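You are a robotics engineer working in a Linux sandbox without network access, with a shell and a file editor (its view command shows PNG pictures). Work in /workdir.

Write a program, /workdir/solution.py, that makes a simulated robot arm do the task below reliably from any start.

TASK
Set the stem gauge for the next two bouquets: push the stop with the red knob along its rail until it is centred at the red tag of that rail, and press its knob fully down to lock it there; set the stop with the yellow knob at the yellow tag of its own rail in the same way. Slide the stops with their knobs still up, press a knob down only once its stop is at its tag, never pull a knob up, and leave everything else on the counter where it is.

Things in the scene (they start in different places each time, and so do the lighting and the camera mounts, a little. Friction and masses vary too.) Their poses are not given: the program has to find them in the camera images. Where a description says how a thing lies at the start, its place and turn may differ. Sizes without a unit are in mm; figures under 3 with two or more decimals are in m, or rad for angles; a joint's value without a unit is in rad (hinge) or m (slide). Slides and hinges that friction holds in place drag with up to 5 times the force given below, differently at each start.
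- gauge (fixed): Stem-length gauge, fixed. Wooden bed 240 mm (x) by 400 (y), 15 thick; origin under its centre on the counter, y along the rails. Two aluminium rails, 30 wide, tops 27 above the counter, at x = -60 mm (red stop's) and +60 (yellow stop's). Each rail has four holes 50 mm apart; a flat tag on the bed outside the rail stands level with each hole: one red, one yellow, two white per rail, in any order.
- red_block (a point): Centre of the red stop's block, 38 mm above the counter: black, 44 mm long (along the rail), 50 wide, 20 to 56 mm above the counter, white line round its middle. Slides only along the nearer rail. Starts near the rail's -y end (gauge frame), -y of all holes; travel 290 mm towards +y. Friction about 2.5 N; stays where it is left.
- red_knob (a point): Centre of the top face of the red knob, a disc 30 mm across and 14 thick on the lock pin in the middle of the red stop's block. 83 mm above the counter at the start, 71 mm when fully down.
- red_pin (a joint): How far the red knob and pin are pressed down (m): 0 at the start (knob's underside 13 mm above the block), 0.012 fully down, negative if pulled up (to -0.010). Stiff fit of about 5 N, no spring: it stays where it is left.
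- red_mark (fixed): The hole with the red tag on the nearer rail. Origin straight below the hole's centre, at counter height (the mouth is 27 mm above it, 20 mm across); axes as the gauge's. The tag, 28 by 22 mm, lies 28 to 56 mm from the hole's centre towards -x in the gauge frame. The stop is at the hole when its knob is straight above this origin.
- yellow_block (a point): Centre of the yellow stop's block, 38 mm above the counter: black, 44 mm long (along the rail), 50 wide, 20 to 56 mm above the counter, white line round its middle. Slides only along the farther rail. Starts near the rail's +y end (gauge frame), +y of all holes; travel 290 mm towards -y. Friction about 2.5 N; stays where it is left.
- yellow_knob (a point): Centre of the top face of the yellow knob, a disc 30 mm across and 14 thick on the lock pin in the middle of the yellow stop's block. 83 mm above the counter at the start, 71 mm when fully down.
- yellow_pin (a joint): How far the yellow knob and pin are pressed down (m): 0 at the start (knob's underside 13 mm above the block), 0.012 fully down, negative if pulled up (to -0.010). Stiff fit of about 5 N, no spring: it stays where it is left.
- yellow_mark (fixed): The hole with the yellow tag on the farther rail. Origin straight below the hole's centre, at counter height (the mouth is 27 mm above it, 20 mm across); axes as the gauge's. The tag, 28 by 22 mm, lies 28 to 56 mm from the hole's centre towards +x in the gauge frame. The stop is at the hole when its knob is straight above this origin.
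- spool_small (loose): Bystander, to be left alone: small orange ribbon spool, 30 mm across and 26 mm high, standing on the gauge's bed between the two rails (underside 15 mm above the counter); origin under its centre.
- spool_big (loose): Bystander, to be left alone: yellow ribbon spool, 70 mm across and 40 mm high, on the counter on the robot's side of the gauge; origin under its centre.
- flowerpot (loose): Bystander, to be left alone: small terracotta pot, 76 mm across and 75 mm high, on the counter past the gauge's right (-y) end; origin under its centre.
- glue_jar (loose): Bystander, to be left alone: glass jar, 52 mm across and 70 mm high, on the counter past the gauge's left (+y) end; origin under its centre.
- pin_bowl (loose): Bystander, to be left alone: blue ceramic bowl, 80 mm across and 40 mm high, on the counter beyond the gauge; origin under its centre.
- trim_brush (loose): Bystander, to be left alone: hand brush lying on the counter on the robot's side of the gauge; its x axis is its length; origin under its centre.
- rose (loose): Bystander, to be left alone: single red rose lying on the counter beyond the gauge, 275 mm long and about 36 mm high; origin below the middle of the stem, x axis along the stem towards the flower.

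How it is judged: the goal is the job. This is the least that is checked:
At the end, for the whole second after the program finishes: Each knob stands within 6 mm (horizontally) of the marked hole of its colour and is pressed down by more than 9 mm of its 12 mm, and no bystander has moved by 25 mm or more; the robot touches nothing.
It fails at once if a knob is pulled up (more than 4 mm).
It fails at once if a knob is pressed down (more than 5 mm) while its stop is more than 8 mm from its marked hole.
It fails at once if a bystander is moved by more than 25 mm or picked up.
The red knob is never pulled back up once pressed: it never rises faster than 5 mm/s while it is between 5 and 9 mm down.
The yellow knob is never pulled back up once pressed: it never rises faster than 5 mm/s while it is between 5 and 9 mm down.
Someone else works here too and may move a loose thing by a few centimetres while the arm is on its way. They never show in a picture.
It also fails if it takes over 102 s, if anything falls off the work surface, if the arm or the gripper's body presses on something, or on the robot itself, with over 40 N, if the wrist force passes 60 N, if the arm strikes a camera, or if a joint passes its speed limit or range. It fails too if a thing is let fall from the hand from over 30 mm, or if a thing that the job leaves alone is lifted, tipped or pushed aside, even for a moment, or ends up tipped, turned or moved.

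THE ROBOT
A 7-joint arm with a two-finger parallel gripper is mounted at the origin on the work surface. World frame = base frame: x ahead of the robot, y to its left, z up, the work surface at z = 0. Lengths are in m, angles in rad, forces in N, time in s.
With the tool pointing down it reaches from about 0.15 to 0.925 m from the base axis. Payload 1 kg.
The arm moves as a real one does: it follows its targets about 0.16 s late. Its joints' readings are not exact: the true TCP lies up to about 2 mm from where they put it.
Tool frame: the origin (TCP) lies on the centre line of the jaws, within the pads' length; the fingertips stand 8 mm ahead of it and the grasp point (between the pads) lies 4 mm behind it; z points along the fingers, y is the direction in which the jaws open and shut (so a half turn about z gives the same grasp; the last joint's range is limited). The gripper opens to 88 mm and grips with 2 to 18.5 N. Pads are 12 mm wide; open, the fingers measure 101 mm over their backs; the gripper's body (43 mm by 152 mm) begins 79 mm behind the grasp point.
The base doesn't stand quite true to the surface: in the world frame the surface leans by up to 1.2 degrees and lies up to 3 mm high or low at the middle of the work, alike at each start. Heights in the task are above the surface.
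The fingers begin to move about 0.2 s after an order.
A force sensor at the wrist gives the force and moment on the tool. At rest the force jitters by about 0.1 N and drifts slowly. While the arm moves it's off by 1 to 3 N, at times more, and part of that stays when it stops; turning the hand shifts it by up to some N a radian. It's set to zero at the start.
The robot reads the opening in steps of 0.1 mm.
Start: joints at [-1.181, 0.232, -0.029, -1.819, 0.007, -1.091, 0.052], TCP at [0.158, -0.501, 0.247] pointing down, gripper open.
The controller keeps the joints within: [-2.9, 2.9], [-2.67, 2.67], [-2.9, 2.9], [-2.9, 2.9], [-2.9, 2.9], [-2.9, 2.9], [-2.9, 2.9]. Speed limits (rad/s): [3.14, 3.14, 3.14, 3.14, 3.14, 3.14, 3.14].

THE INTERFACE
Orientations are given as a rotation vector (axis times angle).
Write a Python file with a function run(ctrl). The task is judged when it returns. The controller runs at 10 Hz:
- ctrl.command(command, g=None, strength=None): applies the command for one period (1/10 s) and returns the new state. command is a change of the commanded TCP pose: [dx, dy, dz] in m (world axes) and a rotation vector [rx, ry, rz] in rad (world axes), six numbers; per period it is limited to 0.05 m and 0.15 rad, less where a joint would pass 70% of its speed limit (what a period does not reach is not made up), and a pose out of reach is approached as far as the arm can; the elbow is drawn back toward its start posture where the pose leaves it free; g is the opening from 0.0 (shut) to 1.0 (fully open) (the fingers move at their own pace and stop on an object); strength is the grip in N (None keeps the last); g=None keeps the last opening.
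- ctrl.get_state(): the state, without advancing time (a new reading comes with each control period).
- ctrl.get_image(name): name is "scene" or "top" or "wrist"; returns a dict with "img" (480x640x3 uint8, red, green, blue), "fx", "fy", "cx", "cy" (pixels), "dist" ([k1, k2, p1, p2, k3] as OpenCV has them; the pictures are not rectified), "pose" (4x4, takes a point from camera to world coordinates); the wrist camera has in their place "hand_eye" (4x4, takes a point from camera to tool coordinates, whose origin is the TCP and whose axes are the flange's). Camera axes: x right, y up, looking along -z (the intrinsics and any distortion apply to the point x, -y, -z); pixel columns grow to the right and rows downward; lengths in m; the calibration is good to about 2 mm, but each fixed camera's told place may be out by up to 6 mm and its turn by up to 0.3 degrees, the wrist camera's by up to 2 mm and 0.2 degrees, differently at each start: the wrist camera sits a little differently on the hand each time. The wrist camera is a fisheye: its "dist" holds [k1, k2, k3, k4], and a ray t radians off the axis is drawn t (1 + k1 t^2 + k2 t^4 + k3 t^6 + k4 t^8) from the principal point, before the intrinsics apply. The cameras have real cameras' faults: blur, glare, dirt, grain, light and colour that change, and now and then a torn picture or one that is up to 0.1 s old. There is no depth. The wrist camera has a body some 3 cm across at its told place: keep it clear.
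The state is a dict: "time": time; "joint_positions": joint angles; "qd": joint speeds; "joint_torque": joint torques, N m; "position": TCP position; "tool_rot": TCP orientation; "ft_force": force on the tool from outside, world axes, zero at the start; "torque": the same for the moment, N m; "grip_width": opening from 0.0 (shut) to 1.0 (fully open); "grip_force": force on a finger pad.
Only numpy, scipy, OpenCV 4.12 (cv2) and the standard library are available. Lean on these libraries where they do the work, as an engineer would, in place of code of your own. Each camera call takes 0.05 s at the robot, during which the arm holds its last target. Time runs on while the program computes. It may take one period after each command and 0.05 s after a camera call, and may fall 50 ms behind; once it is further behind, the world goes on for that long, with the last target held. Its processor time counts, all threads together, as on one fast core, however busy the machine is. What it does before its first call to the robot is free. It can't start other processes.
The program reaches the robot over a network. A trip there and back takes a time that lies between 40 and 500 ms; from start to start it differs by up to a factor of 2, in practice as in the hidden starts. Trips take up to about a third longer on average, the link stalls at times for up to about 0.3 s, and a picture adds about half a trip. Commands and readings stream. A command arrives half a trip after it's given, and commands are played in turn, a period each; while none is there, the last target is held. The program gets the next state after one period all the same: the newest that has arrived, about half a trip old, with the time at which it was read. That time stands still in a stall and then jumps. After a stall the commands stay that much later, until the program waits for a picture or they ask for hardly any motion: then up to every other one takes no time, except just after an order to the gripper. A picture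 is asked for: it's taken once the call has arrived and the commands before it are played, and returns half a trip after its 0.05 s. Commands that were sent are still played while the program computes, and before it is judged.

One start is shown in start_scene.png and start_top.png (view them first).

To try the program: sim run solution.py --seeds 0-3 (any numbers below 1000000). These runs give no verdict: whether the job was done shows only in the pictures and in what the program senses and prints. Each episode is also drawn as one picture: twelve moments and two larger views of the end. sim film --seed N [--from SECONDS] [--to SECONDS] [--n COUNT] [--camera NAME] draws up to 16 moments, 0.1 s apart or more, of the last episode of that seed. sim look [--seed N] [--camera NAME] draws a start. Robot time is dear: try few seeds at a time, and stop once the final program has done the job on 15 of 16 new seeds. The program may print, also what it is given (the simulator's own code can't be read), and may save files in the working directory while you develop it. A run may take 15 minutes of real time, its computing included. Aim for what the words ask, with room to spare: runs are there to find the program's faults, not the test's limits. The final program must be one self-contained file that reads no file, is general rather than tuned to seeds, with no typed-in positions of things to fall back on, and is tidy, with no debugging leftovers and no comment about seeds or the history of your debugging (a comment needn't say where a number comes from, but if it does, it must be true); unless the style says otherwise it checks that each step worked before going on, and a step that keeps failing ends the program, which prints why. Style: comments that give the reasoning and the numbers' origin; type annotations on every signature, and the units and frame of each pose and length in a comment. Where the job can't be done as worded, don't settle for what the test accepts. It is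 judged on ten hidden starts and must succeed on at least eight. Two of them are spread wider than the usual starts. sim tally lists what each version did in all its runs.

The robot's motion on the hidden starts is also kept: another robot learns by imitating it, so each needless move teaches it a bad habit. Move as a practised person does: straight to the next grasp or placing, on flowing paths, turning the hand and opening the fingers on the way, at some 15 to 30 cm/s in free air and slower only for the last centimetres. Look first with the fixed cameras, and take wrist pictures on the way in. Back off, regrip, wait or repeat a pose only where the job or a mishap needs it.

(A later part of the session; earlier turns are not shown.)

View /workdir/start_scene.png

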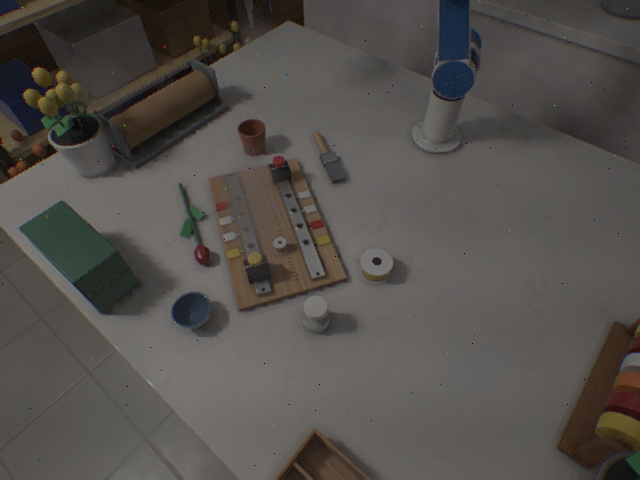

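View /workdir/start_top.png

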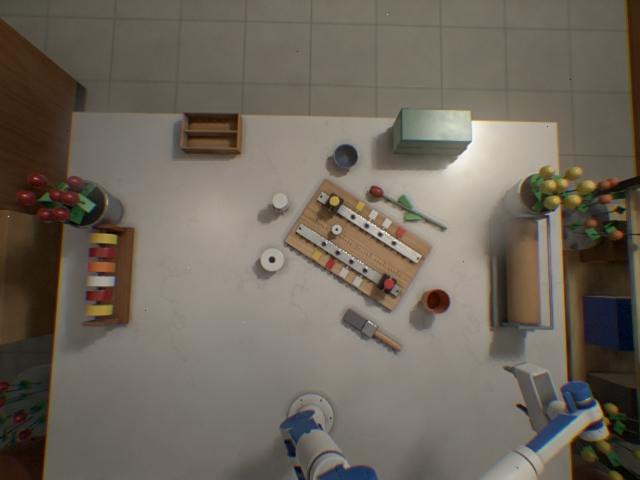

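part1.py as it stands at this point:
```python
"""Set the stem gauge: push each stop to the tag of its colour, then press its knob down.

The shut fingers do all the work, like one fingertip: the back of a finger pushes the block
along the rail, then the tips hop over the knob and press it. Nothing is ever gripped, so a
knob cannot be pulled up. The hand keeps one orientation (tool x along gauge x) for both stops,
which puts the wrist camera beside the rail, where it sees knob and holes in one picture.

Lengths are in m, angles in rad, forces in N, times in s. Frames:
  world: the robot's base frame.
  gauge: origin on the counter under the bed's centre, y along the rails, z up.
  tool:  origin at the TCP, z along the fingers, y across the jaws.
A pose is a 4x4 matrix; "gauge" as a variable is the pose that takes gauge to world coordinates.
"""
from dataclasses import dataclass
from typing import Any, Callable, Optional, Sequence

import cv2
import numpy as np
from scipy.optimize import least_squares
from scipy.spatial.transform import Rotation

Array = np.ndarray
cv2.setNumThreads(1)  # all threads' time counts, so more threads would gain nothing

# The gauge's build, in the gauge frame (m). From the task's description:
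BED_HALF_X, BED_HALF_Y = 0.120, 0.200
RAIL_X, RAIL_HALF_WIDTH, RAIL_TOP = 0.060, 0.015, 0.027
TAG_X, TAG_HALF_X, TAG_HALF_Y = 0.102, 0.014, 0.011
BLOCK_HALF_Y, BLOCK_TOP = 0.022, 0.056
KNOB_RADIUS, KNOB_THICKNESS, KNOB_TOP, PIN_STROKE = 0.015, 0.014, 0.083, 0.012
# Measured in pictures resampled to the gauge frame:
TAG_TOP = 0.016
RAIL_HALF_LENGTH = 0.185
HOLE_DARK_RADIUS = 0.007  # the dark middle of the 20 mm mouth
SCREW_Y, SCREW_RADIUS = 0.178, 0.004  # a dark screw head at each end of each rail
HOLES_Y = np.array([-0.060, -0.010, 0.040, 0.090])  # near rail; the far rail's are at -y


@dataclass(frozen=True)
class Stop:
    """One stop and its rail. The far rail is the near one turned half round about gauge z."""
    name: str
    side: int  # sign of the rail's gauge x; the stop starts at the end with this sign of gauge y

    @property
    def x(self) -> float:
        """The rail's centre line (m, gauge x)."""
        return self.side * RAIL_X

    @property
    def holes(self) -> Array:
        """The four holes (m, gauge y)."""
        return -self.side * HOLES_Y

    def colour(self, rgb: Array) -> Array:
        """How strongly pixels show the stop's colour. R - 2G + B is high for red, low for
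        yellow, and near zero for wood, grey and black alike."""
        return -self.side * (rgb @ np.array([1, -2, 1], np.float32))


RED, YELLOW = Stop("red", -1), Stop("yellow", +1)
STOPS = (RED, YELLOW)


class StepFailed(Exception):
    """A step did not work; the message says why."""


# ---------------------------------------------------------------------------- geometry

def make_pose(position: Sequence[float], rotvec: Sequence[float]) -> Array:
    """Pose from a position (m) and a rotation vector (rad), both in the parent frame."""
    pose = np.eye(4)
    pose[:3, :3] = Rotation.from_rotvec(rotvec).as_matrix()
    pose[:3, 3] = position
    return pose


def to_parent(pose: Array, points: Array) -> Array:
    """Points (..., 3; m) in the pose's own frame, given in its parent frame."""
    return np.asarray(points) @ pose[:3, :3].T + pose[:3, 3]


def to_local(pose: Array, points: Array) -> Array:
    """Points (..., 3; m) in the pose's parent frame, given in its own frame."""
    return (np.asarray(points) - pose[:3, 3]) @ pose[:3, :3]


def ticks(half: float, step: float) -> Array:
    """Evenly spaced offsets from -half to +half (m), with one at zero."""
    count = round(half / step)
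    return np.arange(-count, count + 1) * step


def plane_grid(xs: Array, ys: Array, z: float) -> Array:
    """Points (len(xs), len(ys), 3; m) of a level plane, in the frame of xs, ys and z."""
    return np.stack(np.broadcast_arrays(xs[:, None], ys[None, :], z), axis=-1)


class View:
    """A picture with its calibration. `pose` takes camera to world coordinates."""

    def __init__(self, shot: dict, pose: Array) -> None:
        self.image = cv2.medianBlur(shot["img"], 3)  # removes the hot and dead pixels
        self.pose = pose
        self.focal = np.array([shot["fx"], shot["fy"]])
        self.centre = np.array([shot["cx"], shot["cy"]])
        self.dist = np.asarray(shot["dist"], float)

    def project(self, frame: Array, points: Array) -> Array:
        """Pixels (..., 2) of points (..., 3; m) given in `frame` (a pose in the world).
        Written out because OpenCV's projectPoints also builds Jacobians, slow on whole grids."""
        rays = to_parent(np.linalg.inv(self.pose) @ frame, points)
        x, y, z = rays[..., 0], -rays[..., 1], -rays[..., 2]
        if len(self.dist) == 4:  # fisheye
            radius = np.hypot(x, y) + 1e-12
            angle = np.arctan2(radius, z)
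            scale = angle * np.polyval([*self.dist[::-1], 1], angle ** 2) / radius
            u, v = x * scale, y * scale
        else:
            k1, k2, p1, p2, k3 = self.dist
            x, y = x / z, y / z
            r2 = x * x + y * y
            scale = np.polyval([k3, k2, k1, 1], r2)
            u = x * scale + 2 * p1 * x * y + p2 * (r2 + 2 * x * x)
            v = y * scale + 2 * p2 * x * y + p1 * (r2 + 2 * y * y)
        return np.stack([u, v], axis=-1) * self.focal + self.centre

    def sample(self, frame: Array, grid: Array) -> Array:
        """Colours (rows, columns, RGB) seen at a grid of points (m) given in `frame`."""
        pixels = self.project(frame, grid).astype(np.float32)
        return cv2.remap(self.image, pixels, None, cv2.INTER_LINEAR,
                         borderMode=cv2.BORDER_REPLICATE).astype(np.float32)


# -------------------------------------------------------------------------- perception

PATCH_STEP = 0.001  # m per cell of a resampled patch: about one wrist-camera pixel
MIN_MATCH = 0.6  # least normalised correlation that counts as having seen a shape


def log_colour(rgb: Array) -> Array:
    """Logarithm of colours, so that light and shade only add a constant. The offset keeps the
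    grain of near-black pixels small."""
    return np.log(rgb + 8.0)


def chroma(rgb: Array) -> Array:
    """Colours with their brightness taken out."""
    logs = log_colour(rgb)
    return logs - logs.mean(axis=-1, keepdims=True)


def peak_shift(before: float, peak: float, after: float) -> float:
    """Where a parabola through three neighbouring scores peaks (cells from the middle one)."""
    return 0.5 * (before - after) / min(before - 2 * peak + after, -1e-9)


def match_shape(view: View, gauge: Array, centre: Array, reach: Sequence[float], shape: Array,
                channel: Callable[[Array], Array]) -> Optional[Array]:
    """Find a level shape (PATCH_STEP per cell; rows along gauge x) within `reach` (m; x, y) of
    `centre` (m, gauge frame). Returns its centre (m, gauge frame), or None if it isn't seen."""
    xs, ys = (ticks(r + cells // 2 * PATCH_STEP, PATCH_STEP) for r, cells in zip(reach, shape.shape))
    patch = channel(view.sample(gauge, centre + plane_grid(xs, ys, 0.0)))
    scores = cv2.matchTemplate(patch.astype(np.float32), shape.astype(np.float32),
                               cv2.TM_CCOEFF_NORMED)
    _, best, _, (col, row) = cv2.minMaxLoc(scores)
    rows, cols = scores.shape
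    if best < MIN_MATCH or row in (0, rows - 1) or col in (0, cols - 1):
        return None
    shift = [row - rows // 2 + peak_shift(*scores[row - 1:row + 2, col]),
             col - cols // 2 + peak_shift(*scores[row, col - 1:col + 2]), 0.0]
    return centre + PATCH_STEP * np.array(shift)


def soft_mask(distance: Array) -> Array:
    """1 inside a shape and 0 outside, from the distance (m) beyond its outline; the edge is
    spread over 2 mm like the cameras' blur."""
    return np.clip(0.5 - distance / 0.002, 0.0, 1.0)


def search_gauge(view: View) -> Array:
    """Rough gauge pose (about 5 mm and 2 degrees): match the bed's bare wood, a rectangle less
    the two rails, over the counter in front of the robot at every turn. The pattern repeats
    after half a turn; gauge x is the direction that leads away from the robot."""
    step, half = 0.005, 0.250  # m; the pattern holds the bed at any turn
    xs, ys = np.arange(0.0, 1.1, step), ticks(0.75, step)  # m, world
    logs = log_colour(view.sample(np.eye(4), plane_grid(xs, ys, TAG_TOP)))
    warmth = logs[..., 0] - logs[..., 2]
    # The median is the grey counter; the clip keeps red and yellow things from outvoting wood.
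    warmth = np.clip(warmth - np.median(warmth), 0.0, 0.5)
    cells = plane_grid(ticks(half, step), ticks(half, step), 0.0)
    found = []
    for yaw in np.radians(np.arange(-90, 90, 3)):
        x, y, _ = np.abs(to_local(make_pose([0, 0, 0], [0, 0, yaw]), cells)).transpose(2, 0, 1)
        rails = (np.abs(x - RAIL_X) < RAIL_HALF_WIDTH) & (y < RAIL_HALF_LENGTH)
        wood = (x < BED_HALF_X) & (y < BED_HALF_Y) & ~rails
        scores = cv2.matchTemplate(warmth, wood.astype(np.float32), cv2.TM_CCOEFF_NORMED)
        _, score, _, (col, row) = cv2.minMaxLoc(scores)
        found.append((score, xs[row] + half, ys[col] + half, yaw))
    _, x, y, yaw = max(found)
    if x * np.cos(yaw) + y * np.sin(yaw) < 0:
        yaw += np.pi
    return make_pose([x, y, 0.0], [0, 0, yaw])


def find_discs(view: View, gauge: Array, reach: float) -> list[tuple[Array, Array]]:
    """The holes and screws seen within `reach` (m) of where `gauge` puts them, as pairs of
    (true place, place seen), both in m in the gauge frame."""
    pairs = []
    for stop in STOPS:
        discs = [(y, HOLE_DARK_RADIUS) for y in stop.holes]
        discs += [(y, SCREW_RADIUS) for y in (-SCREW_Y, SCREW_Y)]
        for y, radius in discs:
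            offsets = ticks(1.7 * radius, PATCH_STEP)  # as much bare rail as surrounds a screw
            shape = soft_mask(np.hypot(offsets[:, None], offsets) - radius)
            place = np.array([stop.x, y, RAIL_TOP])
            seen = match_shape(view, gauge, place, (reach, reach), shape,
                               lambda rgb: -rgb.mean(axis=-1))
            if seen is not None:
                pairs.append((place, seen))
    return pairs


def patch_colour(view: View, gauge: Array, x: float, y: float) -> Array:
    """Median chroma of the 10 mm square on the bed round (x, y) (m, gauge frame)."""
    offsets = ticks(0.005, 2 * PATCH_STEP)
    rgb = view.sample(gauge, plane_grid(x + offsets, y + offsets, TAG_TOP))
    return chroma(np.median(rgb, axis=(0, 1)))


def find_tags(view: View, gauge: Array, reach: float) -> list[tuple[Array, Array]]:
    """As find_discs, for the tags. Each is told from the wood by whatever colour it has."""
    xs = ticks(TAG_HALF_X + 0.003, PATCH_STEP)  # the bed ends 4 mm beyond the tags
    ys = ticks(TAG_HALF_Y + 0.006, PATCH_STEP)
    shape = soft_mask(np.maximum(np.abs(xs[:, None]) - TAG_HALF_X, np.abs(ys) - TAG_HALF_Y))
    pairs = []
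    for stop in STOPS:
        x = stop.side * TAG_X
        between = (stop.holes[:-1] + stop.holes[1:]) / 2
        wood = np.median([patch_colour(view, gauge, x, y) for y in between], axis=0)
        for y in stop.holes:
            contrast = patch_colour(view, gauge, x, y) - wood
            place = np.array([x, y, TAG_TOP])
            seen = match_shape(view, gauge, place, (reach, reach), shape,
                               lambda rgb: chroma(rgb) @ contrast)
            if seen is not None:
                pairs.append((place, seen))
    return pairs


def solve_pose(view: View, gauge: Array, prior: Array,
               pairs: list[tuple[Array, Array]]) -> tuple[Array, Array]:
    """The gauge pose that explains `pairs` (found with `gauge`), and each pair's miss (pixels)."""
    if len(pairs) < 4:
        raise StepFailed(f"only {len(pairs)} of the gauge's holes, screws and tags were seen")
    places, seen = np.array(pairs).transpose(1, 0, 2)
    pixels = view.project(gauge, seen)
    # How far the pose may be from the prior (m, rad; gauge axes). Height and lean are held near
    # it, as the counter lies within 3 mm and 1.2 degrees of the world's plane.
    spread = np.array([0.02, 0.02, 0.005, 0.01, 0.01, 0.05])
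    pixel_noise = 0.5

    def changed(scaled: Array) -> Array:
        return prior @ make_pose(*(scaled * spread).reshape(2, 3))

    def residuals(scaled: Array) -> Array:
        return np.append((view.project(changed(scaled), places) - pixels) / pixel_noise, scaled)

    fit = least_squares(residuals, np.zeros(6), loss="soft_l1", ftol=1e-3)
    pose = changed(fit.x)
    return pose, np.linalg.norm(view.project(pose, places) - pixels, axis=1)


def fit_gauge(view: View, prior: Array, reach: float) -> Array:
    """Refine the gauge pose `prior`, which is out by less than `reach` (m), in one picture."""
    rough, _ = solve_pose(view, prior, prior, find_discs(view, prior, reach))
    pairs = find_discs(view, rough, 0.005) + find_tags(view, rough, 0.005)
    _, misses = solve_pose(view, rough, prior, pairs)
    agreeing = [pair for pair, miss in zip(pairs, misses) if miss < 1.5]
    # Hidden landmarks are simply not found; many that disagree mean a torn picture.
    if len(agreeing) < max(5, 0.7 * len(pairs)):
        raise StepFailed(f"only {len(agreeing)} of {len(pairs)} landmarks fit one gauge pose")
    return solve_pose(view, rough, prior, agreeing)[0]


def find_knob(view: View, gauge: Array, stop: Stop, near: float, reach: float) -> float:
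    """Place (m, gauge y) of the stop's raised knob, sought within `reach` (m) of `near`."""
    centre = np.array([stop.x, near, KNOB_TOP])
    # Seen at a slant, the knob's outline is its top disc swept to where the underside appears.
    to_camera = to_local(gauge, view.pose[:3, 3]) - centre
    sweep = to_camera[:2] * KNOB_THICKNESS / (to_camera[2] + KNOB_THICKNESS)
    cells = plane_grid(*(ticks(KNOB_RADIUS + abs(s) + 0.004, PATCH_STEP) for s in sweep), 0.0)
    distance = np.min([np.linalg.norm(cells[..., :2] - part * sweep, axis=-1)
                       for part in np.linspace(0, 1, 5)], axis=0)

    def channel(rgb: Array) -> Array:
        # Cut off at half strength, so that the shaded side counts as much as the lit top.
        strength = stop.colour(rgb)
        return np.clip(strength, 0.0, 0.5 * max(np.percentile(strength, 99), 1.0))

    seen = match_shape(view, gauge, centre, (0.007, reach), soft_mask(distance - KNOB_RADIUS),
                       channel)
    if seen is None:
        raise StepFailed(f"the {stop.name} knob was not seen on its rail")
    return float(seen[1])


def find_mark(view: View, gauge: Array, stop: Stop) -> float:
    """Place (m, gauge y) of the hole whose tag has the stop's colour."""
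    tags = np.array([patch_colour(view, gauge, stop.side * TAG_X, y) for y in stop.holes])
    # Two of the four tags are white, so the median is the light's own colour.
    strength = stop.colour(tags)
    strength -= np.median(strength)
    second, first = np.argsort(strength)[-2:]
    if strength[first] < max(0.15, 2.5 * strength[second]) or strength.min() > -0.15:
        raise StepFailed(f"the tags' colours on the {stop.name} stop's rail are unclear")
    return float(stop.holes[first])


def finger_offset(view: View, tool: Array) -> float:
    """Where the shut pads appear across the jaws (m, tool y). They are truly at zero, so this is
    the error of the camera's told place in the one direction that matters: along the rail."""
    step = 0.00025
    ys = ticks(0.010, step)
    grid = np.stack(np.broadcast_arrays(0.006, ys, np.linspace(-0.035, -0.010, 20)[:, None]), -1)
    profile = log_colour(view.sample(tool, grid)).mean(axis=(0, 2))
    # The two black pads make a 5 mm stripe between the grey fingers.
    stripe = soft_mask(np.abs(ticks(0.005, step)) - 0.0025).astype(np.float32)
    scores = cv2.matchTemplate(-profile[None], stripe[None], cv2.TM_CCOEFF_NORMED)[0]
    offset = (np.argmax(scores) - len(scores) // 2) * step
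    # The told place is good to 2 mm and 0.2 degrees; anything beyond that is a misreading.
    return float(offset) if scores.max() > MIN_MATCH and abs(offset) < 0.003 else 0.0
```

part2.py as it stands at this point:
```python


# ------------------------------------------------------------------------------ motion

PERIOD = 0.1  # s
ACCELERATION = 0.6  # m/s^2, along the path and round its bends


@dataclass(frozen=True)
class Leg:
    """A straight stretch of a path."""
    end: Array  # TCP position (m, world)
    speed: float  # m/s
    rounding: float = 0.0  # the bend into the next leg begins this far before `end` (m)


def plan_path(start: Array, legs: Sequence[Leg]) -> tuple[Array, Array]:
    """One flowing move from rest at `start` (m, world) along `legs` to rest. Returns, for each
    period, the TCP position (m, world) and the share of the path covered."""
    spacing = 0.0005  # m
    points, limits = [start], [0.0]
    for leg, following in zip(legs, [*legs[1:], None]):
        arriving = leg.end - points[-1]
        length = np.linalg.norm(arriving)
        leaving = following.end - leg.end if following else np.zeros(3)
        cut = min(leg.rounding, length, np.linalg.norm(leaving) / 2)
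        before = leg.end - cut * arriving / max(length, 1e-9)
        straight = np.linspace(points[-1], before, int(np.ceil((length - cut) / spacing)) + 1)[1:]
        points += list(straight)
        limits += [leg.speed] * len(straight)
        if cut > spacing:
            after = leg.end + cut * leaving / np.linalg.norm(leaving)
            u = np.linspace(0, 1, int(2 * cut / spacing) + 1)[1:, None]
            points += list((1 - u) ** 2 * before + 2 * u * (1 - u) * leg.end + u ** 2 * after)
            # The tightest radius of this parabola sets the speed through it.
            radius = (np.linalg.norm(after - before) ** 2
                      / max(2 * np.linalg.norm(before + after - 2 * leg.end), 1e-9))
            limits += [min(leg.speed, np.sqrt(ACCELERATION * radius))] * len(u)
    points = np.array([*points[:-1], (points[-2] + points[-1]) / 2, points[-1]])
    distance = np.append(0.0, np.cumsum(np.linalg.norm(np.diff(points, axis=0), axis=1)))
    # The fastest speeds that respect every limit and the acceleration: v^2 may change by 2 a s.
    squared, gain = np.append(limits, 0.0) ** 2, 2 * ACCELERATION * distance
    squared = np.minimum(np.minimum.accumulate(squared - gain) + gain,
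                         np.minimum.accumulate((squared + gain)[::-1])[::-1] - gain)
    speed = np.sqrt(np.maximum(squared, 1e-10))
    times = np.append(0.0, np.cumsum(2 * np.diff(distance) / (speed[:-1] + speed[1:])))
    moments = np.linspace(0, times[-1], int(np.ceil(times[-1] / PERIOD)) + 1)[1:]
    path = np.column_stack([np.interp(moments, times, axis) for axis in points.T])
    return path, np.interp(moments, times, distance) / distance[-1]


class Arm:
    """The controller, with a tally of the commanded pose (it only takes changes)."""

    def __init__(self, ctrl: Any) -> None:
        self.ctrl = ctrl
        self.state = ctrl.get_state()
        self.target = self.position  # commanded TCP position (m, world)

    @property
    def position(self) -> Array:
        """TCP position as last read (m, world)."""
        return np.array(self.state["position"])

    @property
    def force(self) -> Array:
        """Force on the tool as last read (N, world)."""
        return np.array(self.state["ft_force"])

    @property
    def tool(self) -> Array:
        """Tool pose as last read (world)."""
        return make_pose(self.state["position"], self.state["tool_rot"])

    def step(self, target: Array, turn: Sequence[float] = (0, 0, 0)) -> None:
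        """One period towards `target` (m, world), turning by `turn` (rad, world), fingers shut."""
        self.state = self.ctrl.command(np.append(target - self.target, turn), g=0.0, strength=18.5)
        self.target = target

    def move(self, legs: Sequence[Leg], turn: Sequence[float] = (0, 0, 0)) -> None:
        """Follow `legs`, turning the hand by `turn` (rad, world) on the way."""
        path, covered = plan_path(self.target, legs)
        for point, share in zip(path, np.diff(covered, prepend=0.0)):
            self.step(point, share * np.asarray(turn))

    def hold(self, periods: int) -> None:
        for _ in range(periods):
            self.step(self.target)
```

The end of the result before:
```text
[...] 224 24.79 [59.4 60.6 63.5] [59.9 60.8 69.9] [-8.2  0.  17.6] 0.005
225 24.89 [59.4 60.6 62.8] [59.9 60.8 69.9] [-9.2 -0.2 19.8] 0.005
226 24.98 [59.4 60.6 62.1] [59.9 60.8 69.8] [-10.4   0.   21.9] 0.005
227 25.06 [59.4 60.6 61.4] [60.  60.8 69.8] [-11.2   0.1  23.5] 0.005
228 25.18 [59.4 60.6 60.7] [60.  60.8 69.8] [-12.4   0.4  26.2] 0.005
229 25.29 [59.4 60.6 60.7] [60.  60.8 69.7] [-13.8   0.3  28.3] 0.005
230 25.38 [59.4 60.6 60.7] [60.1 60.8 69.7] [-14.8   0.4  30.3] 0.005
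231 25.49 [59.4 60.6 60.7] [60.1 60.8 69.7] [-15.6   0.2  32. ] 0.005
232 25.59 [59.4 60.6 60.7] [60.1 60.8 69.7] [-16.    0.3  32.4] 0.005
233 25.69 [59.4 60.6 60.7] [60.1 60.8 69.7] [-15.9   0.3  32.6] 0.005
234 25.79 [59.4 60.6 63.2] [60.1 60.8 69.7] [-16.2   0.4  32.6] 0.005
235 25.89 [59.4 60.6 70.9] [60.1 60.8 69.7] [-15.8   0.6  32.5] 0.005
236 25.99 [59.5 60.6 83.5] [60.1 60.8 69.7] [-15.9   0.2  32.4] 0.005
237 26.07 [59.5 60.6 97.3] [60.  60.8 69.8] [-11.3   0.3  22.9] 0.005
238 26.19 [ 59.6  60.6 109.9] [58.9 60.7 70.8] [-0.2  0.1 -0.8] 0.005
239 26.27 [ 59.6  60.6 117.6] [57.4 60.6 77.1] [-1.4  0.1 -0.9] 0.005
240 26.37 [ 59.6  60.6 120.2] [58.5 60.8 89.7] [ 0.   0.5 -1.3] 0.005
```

```bash
cd /workdir; cat > exp3.py <<'E'

def run(ctrl):
    np.set_printoptions(precision=2,suppress=True)
    sh=ctrl.get_image('top'); v=View(sh,sh['pose']); G=fit_gauge(v,search_gauge(v),.012)
    arm=Arm(ctrl); Rt=Rotation.from_euler('xz',[np.pi,0.])
    turn=(Rt*Rotation.from_rotvec(arm.state['tool_rot']).inv()).as_rotvec()
    for x,y in((-.1,.16),(.1,-.16)):
        P=lambda z: to_parent(G,[x,y,z+.008])
        arm.move([Leg(P(.12),.28,.02),Leg(P(.03),.15)],turn); turn=(0,0,0); arm.hold(5); f0=arm.force; 
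        while arm.force[2]-f0[2]<3: arm.step(arm.target-[0,0,.0008])
        arm.hold(5); c=arm.target.copy(); r=np.hypot(*c[:2]); er=np.r_[c[:2]/r,0]; B=np.array([er,np.cross([0,0,1],er),[0,0,1]])
        D=[];F=[]
        for d in[(0,0,0),(0,0,-2),(-1.5,0,-2),(-3,0,-2),(-3,0,-4),(-3,2,-4),(-3,-2,-4),(-3,0,-4),(-5,0,-4),(-1.5,0,-2)]:
            arm.step(c+np.array(d)@B*1e-3); arm.hold(7); D.append(np.r_[(arm.target-arm.position)@B.T*1e3,1]); F.append((arm.force-f0)@B.T); print(d,D[-1],F[-1])
        K=-np.linalg.lstsq(np.array(D),np.array(F),rcond=None)[0][:3].T; print('r',r,'K',K,'C',np.linalg.inv(K))
        arm.move([Leg(P(.12),.2)])
E
cat part1.py part2.py exp3.py logger.py > dev.py; sim run dev.py --seeds 2
```

```text
seed 2: ran (33.15 s, 0.14 s of it while the program computed)
  peaks (forces smoothed over 0.04 s; joint_speed as a share of its limit): {'wrist_N': 45.17, 'joint_speed': 0.16}
  printed:
    (0, 0, 0) [-0.06  0.51 -4.66  1.  ] [-9.16  1.75 23.89]
    (0, 0, -2) [-0.09  0.52 -6.55  1.  ] [-13.04   2.29  34.54]
    (-1.5, 0, -2) [-1.56  0.52 -6.58  1.  ] [-11.52   2.03  31.75]
    (-3, 0, -2) [-3.03  0.52 -6.62  1.  ] [-9.46  1.67 28.18]
    (-3, 0, -4) [-3.03  0.53 -8.5   1.  ] [-12.56   2.34  40.01]
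    (-3, 2, -4) [-3.03  2.49 -8.5   1.  ] [-11.85   0.61  38.94]
    (-3, -2, -4) [-3.04 -1.46 -8.5   1.  ] [-12.73   3.4   40.43]
    (-3, 0, -4) [-3.04  0.53 -8.49  1.  ] [-12.74   2.46  40.18]
    (-5, 0, -4) [-5.02  0.53 -8.47  1.  ] [-12.47   2.77  41.98]
    (-1.5, 0, -2) [-1.57  0.52 -6.58  1.  ] [-10.91   2.09  32.29]
    r 0.5322095772454863 K [[ 0.72 -0.22 -1.44]
     [ 0.    0.71  0.15]
     [-0.79  0.39  5.08]] C [[ 2.    0.33  0.56]
     [-0.08  1.42 -0.06]
     [ 0.32 -0.06  0.29]]
    (0, 0, 0) [-0.3   0.47 -3.99  1.  ] [-8.04  0.98 16.53]
    (0, 0, -2) [-0.31  0.47 -5.94  1.  ] [-9.95  1.11 20.68]
    (-1.5, 0, -2) [-1.76  0.47 -5.93  1.  ] [-7.95  0.9  20.64]
    (-3, 0, -2) [-3.2   0.47 -5.96  1.  ] [-5.5   0.77 18.24]
    (-3, 0, -4) [-3.22  0.48 -7.91  1.  ] [-7.68  1.43 22.62]
    (-3, 2, -4) [-3.22  2.47 -7.9   1.  ] [-8.13  0.99 22.49]
    (-3, -2, -4) [-3.23 -1.49 -7.88  1.  ] [-9.37  2.42 25.13]
    (-3, 0, -4) [-3.23  0.5  -7.87  1.  ] [-9.47  2.68 25.25]
    (-5, 0, -4) [-5.15  0.5  -7.91  1.  ] [-5.01  1.88 21.55]
    (-1.5, 0, -2) [-1.72  0.48 -5.98  1.  ] [-5.69  1.3  16.82]
    r 0.7301700957427741 K [[ 1.62 -0.33 -1.54]
     [-0.05  0.36  0.35]
     [-0.92  0.68  2.74]] C [[ 0.92 -0.2   0.54]
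     [-0.24  3.72 -0.61]
     [ 0.37 -0.99  0.7 ]]
    data/r1799219118035.pkl
seed 2 drawn, picture: /workdir/pics/film_13_2.png
1 run
```

```bash
cd /workdir; python3 - <<'E'
p=open('part1.py').read()
a=p.index('def find_mark'); b=p.index('def finger_offset')
p=p[:a]+'''def tag_strengths(view: View, gauge: Array, stop: Stop) -> Array:
    """How strongly each tag of the stop's rail shows the stop's colour."""
    strength = stop.colour(np.array([patch_colour(view, gauge, stop.side * TAG_X, y)
                                     for y in stop.holes]))
    return strength - np.median(strength)  # the middle two are the white tags


def choose_mark(stop: Stop, strength: Array) -> float:
    """Place (m, gauge y) of the hole whose tag has the stop's colour. One tag must stand well
    above the two white ones, and the tag of the other colour below them."""
    other, _, white, own = np.sort(strength)
    if own < max(0.3, 3 * white) or other > -0.3:
        raise StepFailed(f"the tags' colours on the {stop.name} stop's rail are unclear")
    return float(stop.holes[np.argmax(strength)])


'''+p[b:]
p=p.replace("Optional, Sequence","Optional, Sequence, TypeVar").replace("Array = np.ndarray\n","Array = np.ndarray\nResult = TypeVar(\"Result\")\n")
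open('part1.py','w').write(p)
p=open('part2.py').read()
p=p[:p.index('class Arm')]+'''class Arm:
    """The controller, with a tally of the commanded pose (it only takes changes)."""

    def __init__(self, ctrl: Any) -> None:
        self.ctrl = ctrl
        self.state = ctrl.get_state()
        self.target = self.position  # commanded TCP position (m, world)

    @property
    def position(self) -> Array:
        """TCP position as last read (m, world)."""
        return np.array(self.state["position"])

    @property
    def force(self) -> Array:
        """Force on the tool as last read (N, world)."""
        return np.array(self.state["ft_force"])

    def step(self, target: Array, turn: Sequence[float] = (0, 0, 0)) -> None:
        """One period towards `target` (m, world), turning by `turn` (rad, world). The fingers
        are kept shut at full strength, so that they act as one stiff finger."""
        self.state = self.ctrl.command(np.append(target - self.target, turn), g=0.0, strength=18.5)
        self.target = target

    def move(self, legs: Sequence[Leg], turn: Sequence[float] = (0, 0, 0)) -> None:
        """Follow `legs`, turning the hand by `turn` (rad, world) on the way."""
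        path, covered = plan_path(self.target, legs)
        for point, share in zip(path, np.diff(covered, prepend=0.0)):
            self.step(point, share * np.asarray(turn))

    def wrist_view(self) -> View:
        """A wrist picture with the arm at rest, so that the pose read goes with the picture."""
        for _ in range(5):
            for _ in range(3):  # the arm is 0.16 s late, and a picture up to 0.1 s old
                self.step(self.target)
            shot = self.ctrl.get_image("wrist")
            self.state = self.ctrl.get_state()
            if np.abs(self.state["qd"]).max() < 0.03:  # rad/s
                tool = make_pose(self.state["position"], self.state["tool_rot"])
                view = View(shot, tool @ shot["hand_eye"])
                view.pose[:3, 3] -= finger_offset(view, tool) * tool[:3, 1]
                return view
        raise StepFailed("the arm does not come to rest")
'''
open('part2.py','w').write(p)
E
cat > part3.py <<'E'


# ----------------------------------------------------------------------------- the job

TIP_AHEAD = 0.008  # m from the TCP to the fingertips
# From a pushing TCP to the knob's axis (m): half the block, and a finger, which is 6.5 mm thick
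# at its tip and 1 mm more where it meets the block's top edge. Higher up it misses the knob.
PUSH_OFFSET = BLOCK_HALF_Y + 0.0075
RUN_UP = 0.012  # m between finger and block on the way down; the knob's place is good to 3 mm

# Heights of the fingertips (m, gauge z).
PUSH_HEIGHT = 0.040  # 13 mm clear of the rail, 16 mm down the block's face
HOP_HEIGHT = KNOB_TOP + 0.020
TRAVEL_HEIGHT = KNOB_TOP + 0.040  # the knobs are taller than any bystander

# Speeds (m/s).
TRAVEL_SPEED, NEAR_SPEED, TOUCH_SPEED = 0.28, 0.15, 0.045
PRESS_SPEED, CREEP_SPEED = 0.020, 0.006

CENTRED = 0.002  # m; a third of the 6 mm allowed, and well above the pictures' scatter
MAX_PRESS_FORCE = 36.0  # N; the stiffest pin takes 25 N, and the wrist may take 60 N
TRIES = 4


def keep_trying(attempt: Callable[[int], Result]) -> Result:
    """Call `attempt` with 0, 1, ... until it works; the last failure is passed on."""
    for number in range(TRIES - 1):
        try:
            return attempt(number)
        except StepFailed as failure:
            print(f"Looking again: {failure}.")
    return attempt(TRIES - 1)


class Job:
    """What is known of the gauge, and the steps that set it."""

    def __init__(self, ctrl: Any) -> None:
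        self.arm = Arm(ctrl)
        self.gauge = np.eye(4)  # gauge to world, from the latest picture
        self.knob: dict[Stop, float] = {}  # m, gauge y
        self.mark: dict[Stop, float] = {}  # m, gauge y
        self.tags: dict[Stop, Array] = {}  # tag_strengths in the fixed camera's picture

    def tcp(self, stop: Stop, y: float, height: float) -> Array:
        """TCP position (m, world) that puts the fingertips over the stop's rail at `y` and
        `height` (m, gauge frame)."""
        return to_parent(self.gauge, [stop.x, y, height + TIP_AHEAD])

    def hand(self) -> Array:
        """Where the fingertips were last read to be (m, gauge frame)."""
        return to_local(self.gauge, self.arm.position) - [0, 0, TIP_AHEAD]

    def survey(self, attempt: int) -> None:
        """Find gauge, knobs and tags with a fixed camera; the two take turns if one fails."""
        shot = self.arm.ctrl.get_image(("top", "scene")[attempt % 2])
        view = View(shot, np.asarray(shot["pose"]))
        self.gauge = fit_gauge(view, search_gauge(view), 0.012)
        for stop in STOPS:
            # A stop starts between the first hole and the end of its rail.
            self.knob[stop] = find_knob(view, self.gauge, stop, stop.side * 0.120, 0.060)
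            self.tags[stop] = tag_strengths(view, self.gauge, stop)
            choose_mark(stop, self.tags[stop])

    def approach(self) -> None:
        """Go to above where the first push begins, squaring the hand to the gauge on the way."""
        yaw = np.arctan2(self.gauge[1, 0], self.gauge[0, 0])
        turn = (Rotation.from_euler("xz", [np.pi, yaw])
                * Rotation.from_rotvec(self.arm.state["tool_rot"]).inv()).as_rotvec()
        behind = self.knob[RED] + RED.side * (PUSH_OFFSET + RUN_UP)
        self.arm.move([Leg(self.tcp(RED, behind, TRAVEL_HEIGHT), TRAVEL_SPEED)], turn)

    def look_closer(self, attempt: int) -> None:
        """From here the wrist camera sees the whole gauge. Its fit replaces the fixed camera's,
        which may be 15 mm out, and its reading of the tags is added to the first."""
        view = self.arm.wrist_view()
        if self.arm.state["grip_width"] > 0.03:
            raise StepFailed("the fingers have not shut")
        gauge = fit_gauge(view, self.gauge, 0.022)
        self.knob[RED] = find_knob(view, gauge, RED, self.knob[RED], 0.012)
        for stop in STOPS:
            self.mark[stop] = choose_mark(stop, self.tags[stop] + tag_strengths(view, gauge, stop))
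        self.gauge = gauge
        # At rest and unloaded: the moment to drop what the long move left in the tally.
        self.arm.target = self.arm.position

    def step_back_and_up(self, stop: Stop, heading: int) -> list[Leg]:
        """Legs that take the fingers off the block they have pushed (`heading`: sign of gauge y)
        and up past its knob."""
        clear = self.knob[stop] - heading * (PUSH_OFFSET + 0.004)
        return [Leg(self.tcp(stop, clear, PUSH_HEIGHT + 0.004), NEAR_SPEED, 0.003),
                Leg(self.tcp(stop, clear, HOP_HEIGHT), NEAR_SPEED, 0.015)]

    def push(self, stop: Stop, heading: int, lead_in: list[Leg]) -> None:
        """After `lead_in`, come down behind the block and push it to its mark in one stroke,
        slowly only when meeting it and for the last centimetre."""
        meet = self.knob[stop] - heading * PUSH_OFFSET
        end = self.mark[stop] - heading * PUSH_OFFSET
        legs = [Leg(self.tcp(stop, meet - heading * RUN_UP, PUSH_HEIGHT), NEAR_SPEED, 0.010)]
        if abs(end - meet) > 0.020:
            legs += [Leg(self.tcp(stop, meet + heading * 0.002, PUSH_HEIGHT), TOUCH_SPEED),
                     Leg(self.tcp(stop, end - heading * 0.008, PUSH_HEIGHT), NEAR_SPEED)]
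        self.arm.move([*lead_in, *legs, Leg(self.tcp(stop, end, PUSH_HEIGHT), TOUCH_SPEED)])

    def travel_to(self, stop: Stop, heading: int, height: float) -> Leg:
        """The leg to `height` (m, gauge z) above where a push along `heading` begins."""
        behind = self.knob[stop] - heading * (PUSH_OFFSET + RUN_UP)
        return Leg(self.tcp(stop, behind, height), TRAVEL_SPEED, 0.030)

    def measure_knob(self, stop: Stop, heading: int) -> None:
        """Measure the pushed knob against the holes and tags in one picture, which needs no
        true camera pose. The finger's place says the same less exactly; where the two differ
        the picture may be torn, so it then counts only if another picture agrees."""
        readings: list[float] = []

        def read(attempt: int) -> None:
            view = self.arm.wrist_view()
            gauge = fit_gauge(view, self.gauge, 0.010)
            by_touch = to_local(gauge, self.arm.position)[1] + heading * PUSH_OFFSET
            seen = find_knob(view, gauge, stop, by_touch, 0.025)
            print("DBG", stop.name, "seen-mark %.1f touch-mark %.1f" % (heading*(seen - self.mark[stop])*1e3, heading*(by_touch - self.mark[stop])*1e3), "F", (self.arm.force @ gauge[:3, :3]).round(1), "qd %.3f" % np.abs(self.arm.state["qd"]).max(), "dG", ((gauge-self.gauge)[:3,3]@gauge[:3,:3]*1e3).round(1))
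            if all(abs(seen - other) > CENTRED for other in [by_touch, *readings]):
                readings.append(seen)
                raise StepFailed(f"the {stop.name} knob is not seen where the finger left it")
            self.gauge, self.knob[stop] = gauge, seen

        keep_trying(read)

    def slide(self, stop: Stop, lead_in: list[Leg]) -> int:
        """Bring the stop to its mark. Returns the heading (sign of gauge y) of the last push."""
        heading = -stop.side
        self.push(stop, heading, lead_in)
        self.measure_knob(stop, heading)
        for _ in range(TRIES):
            short = heading * (self.mark[stop] - self.knob[stop])
            if abs(short) <= CENTRED:
                break
            if short > 0:
                onward = self.arm.target + heading * short * self.gauge[:3, 1]
                self.arm.move([Leg(onward, TOUCH_SPEED)])
            else:  # gone past: over the knob, and push from the other side
                lead_in = self.step_back_and_up(stop, heading)
                heading = -heading
                self.push(stop, heading, [*lead_in, self.travel_to(stop, heading, HOP_HEIGHT)])
            self.measure_knob(stop, heading)
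        miss = abs(self.mark[stop] - self.knob[stop])
        if miss > CENTRED:
            raise StepFailed(f"the {stop.name} stop stays {miss * 1000:.1f} mm from its tag")
        print(f"The {stop.name} stop is {miss * 1000:.1f} mm from its tag.")
        return heading

    def press(self, stop: Stop, heading: int) -> None:
        """Hop onto the knob and press until it stands on its end stop.

        The arm is springy. Pressing it on the bed showed that at a reach r it gives about
        r^2 / 900 m per N upwards, and 0.4 mm per N outwards, which would drag the stop along
        its rail. So the target is led down and inwards by what the pin's drag calls for.
        """
        arm, y = self.arm, self.knob[stop]
        height = KNOB_TOP + 0.002  # commanded (m, gauge z)
        arm.move([*self.step_back_and_up(stop, heading),
                  Leg(self.tcp(stop, y, HOP_HEIGHT), NEAR_SPEED, 0.012),
                  Leg(self.tcp(stop, y, height), 2 * TOUCH_SPEED)])
        unloaded = arm.force[2]  # readings lag, so this one is from above the knob
        reach = np.hypot(*arm.target[:2])
        inwards = -np.append(arm.target[:2], 0.0) / reach
        bottom = KNOB_TOP - PIN_STROKE
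        drag = 5.0  # N; the loosest pin's, until more is felt
        lean = 0.0  # N that the inward lead makes up for
        for _ in range(50):
            force, before = arm.force[2] - unloaded, self.hand()[2]
            if before > bottom + 0.003:  # heights are good to 3 mm: not yet on the end stop
                drag = max(drag, force)
            if force > MAX_PRESS_FORCE:
                break
            # Readings come 0.3 s late or more: creep once the knob should be down.
            goal = bottom - drag * reach ** 2 / 900
            height -= np.clip(height - goal, CREEP_SPEED * PERIOD, PRESS_SPEED * PERIOD)
            lean += np.clip(max(force, drag) - lean, 0.0, 5.0)
            read_at = arm.state["time"]
            arm.step(self.tcp(stop, y, height) + 0.0004 * lean * inwards)
            # On the end stop, the fingers no longer sink and the force climbs above the drag.
            now = self.hand()
            if (arm.state["time"] > read_at and now[2] < bottom + 0.003
                    and before - now[2] < 0.0003 and arm.force[2] - unloaded > drag + 2.5):
                print(f"The {stop.name} knob is down: it slid at {drag:.0f} N and stopped "
                      f"{(KNOB_TOP - now[2]) * 1000:.1f} mm below its first height.")
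                print("DBG drift", ((now[:2]-[stop.x,y])*1e3).round(1), (arm.force@self.gauge[:3,:3]).round(1))
                return
        raise StepFailed(f"the {stop.name} knob was not felt to reach its end stop")

    def lift(self) -> Leg:
        """The leg straight up from the commanded place to the travelling height."""
        x, y, _ = to_local(self.gauge, self.arm.target)
        return Leg(to_parent(self.gauge, [x, y, TRAVEL_HEIGHT + TIP_AHEAD]), NEAR_SPEED, 0.025)

    def set_both_stops(self) -> None:
        """Red first, as the arm starts on its side; the hand goes on to yellow without a halt."""
        keep_trying(self.survey)
        self.approach()
        keep_trying(self.look_closer)
        try:
            self.press(RED, self.slide(RED, []))
            across = [self.lift(), self.travel_to(YELLOW, -YELLOW.side, TRAVEL_HEIGHT)]
            self.press(YELLOW, self.slide(YELLOW, across))
        finally:  # done or not, the robot ends up touching nothing
            self.arm.move([self.lift()])


def run(ctrl: Any) -> None:
    """Do the job, or stop and say why not."""
    try:
        Job(ctrl).set_both_stops()
    except StepFailed as failure:
        print(f"Stopped: {failure}.")
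    else:
        print("Both stops are set and locked.")
E
cat part1.py part2.py part3.py logger.py > dev.py; sim run dev.py --seeds 1,3,4,5
```

```text
seed 1: ran (23.35 s, 0.36 s of it while the program computed)
  peaks (forces smoothed over 0.04 s; joint_speed as a share of its limit): {'wrist_N': 19.7, 'joint_speed': 0.14}
  printed:
    Looking again: the arm does not come to rest.
    DBG red seen-mark 0.5 touch-mark 0.5 F [ 0.4 -1.5 -2.4] qd 0.011 dG [-0.  -0.6  0.3]
    The red stop is 0.5 mm from its tag.
    The red knob is down: it slid at 12 N and stopped 14.1 mm below its first height.
    DBG drift [-1.8  0.4] [-1.7  2.9 15.2]
    DBG yellow seen-mark -0.6 touch-mark -0.9 F [1.5 3.6 2.6] qd 0.003 dG [-0.3 -0.6 -0.4]
    The yellow stop is 0.6 mm from its tag.
    The yellow knob is down: it slid at 12 N and stopped 13.7 mm below its first height.
    DBG drift [-1.4  0.8] [-2.7  3.1 14.5]
    Both stops are set and locked.
    data/r1799219265202.pkl
seed 3: ran (20.57 s, 0.15 s of it while the program computed)
  peaks (forces smoothed over 0.04 s; joint_speed as a share of its limit): {'wrist_N': 23.87, 'joint_speed': 0.17}
  printed:
    DBG red seen-mark 0.8 touch-mark 1.6 F [-1.  -2.9 -0.9] qd 0.011 dG [-0.3 -1.9 -0.7]
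    The red stop is 0.8 mm from its tag.
    The red knob is down: it slid at 10 N and stopped 14.2 mm below its first height.
    DBG drift [-1.6 -0.3] [-4.5  0.3 16.2]
    DBG yellow seen-mark 0.6 touch-mark -0.4 F [-0.2  2.3 -1.3] qd 0.001 dG [-0.2  0.   0.3]
    The yellow stop is 0.6 mm from its tag.
    The yellow knob is down: it slid at 8 N and stopped 14.2 mm below its first height.
    DBG drift [-1.7 -0.3] [-4.1  0.8 11.2]
    Both stops are set and locked.
    data/r1799219258293.pkl
seed 4: ran (19.04 s, 0.23 s of it while the program computed)
  peaks (forces smoothed over 0.04 s; joint_speed as a share of its limit): {'wrist_N': 26.54, 'joint_speed': 0.14}
  printed:
    DBG red seen-mark 1.3 touch-mark 1.4 F [ 2.8 -2.7 -0.9] qd 0.013 dG [-0.2 -1.5 -0. ]
    The red stop is 1.3 mm from its tag.
    The red knob is down: it slid at 12 N and stopped 12.2 mm below its first height.
    DBG drift [-1.6 -0.3] [-3.   0.8 19.5]
    Looking again: the yellow knob was not seen on its rail.
    Looking again: the yellow knob was not seen on its rail.
    Looking again: the yellow knob was not seen on its rail.
    Stopped: the yellow knob was not seen on its rail.
    data/r1799219254917.pkl
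seed 5: ran (22.06 s, 0.14 s of it while the program computed)
  peaks (forces smoothed over 0.04 s; joint_speed as a share of its limit): {'wrist_N': 23.53, 'joint_speed': 0.13}
  printed:
    Looking again: the arm does not come to rest.
    DBG red seen-mark 0.9 touch-mark 1.0 F [-2.2 -3.1 -1.3] qd 0.011 dG [-0.6 -1.  -0.2]
    The red stop is 0.9 mm from its tag.
    The red knob is down: it slid at 5 N and stopped 12.3 mm below its first height.
    DBG drift [-1.6  0.3] [-3.9  0.7 10.6]
    DBG yellow seen-mark -0.0 touch-mark -0.5 F [-0.6  1.9  2.8] qd 0.003 dG [-0.2 -0.2 -0.1]
    The yellow stop is 0.0 mm from its tag.
    The yellow knob is down: it slid at 11 N and stopped 12.6 mm below its first height.
    DBG drift [-1.4  0.6] [-5.   1.7 17.1]
    Both stops are set and locked.
    data/r1799219262327.pkl
seed 1 drawn, picture: /workdir/pics/film_17_1.png
seed 3 drawn, picture: /workdir/pics/film_17_3.png
seed 4 drawn, picture: /workdir/pics/film_17_4.png
seed 5 drawn, picture: /workdir/pics/film_17_5.png
4 run
```

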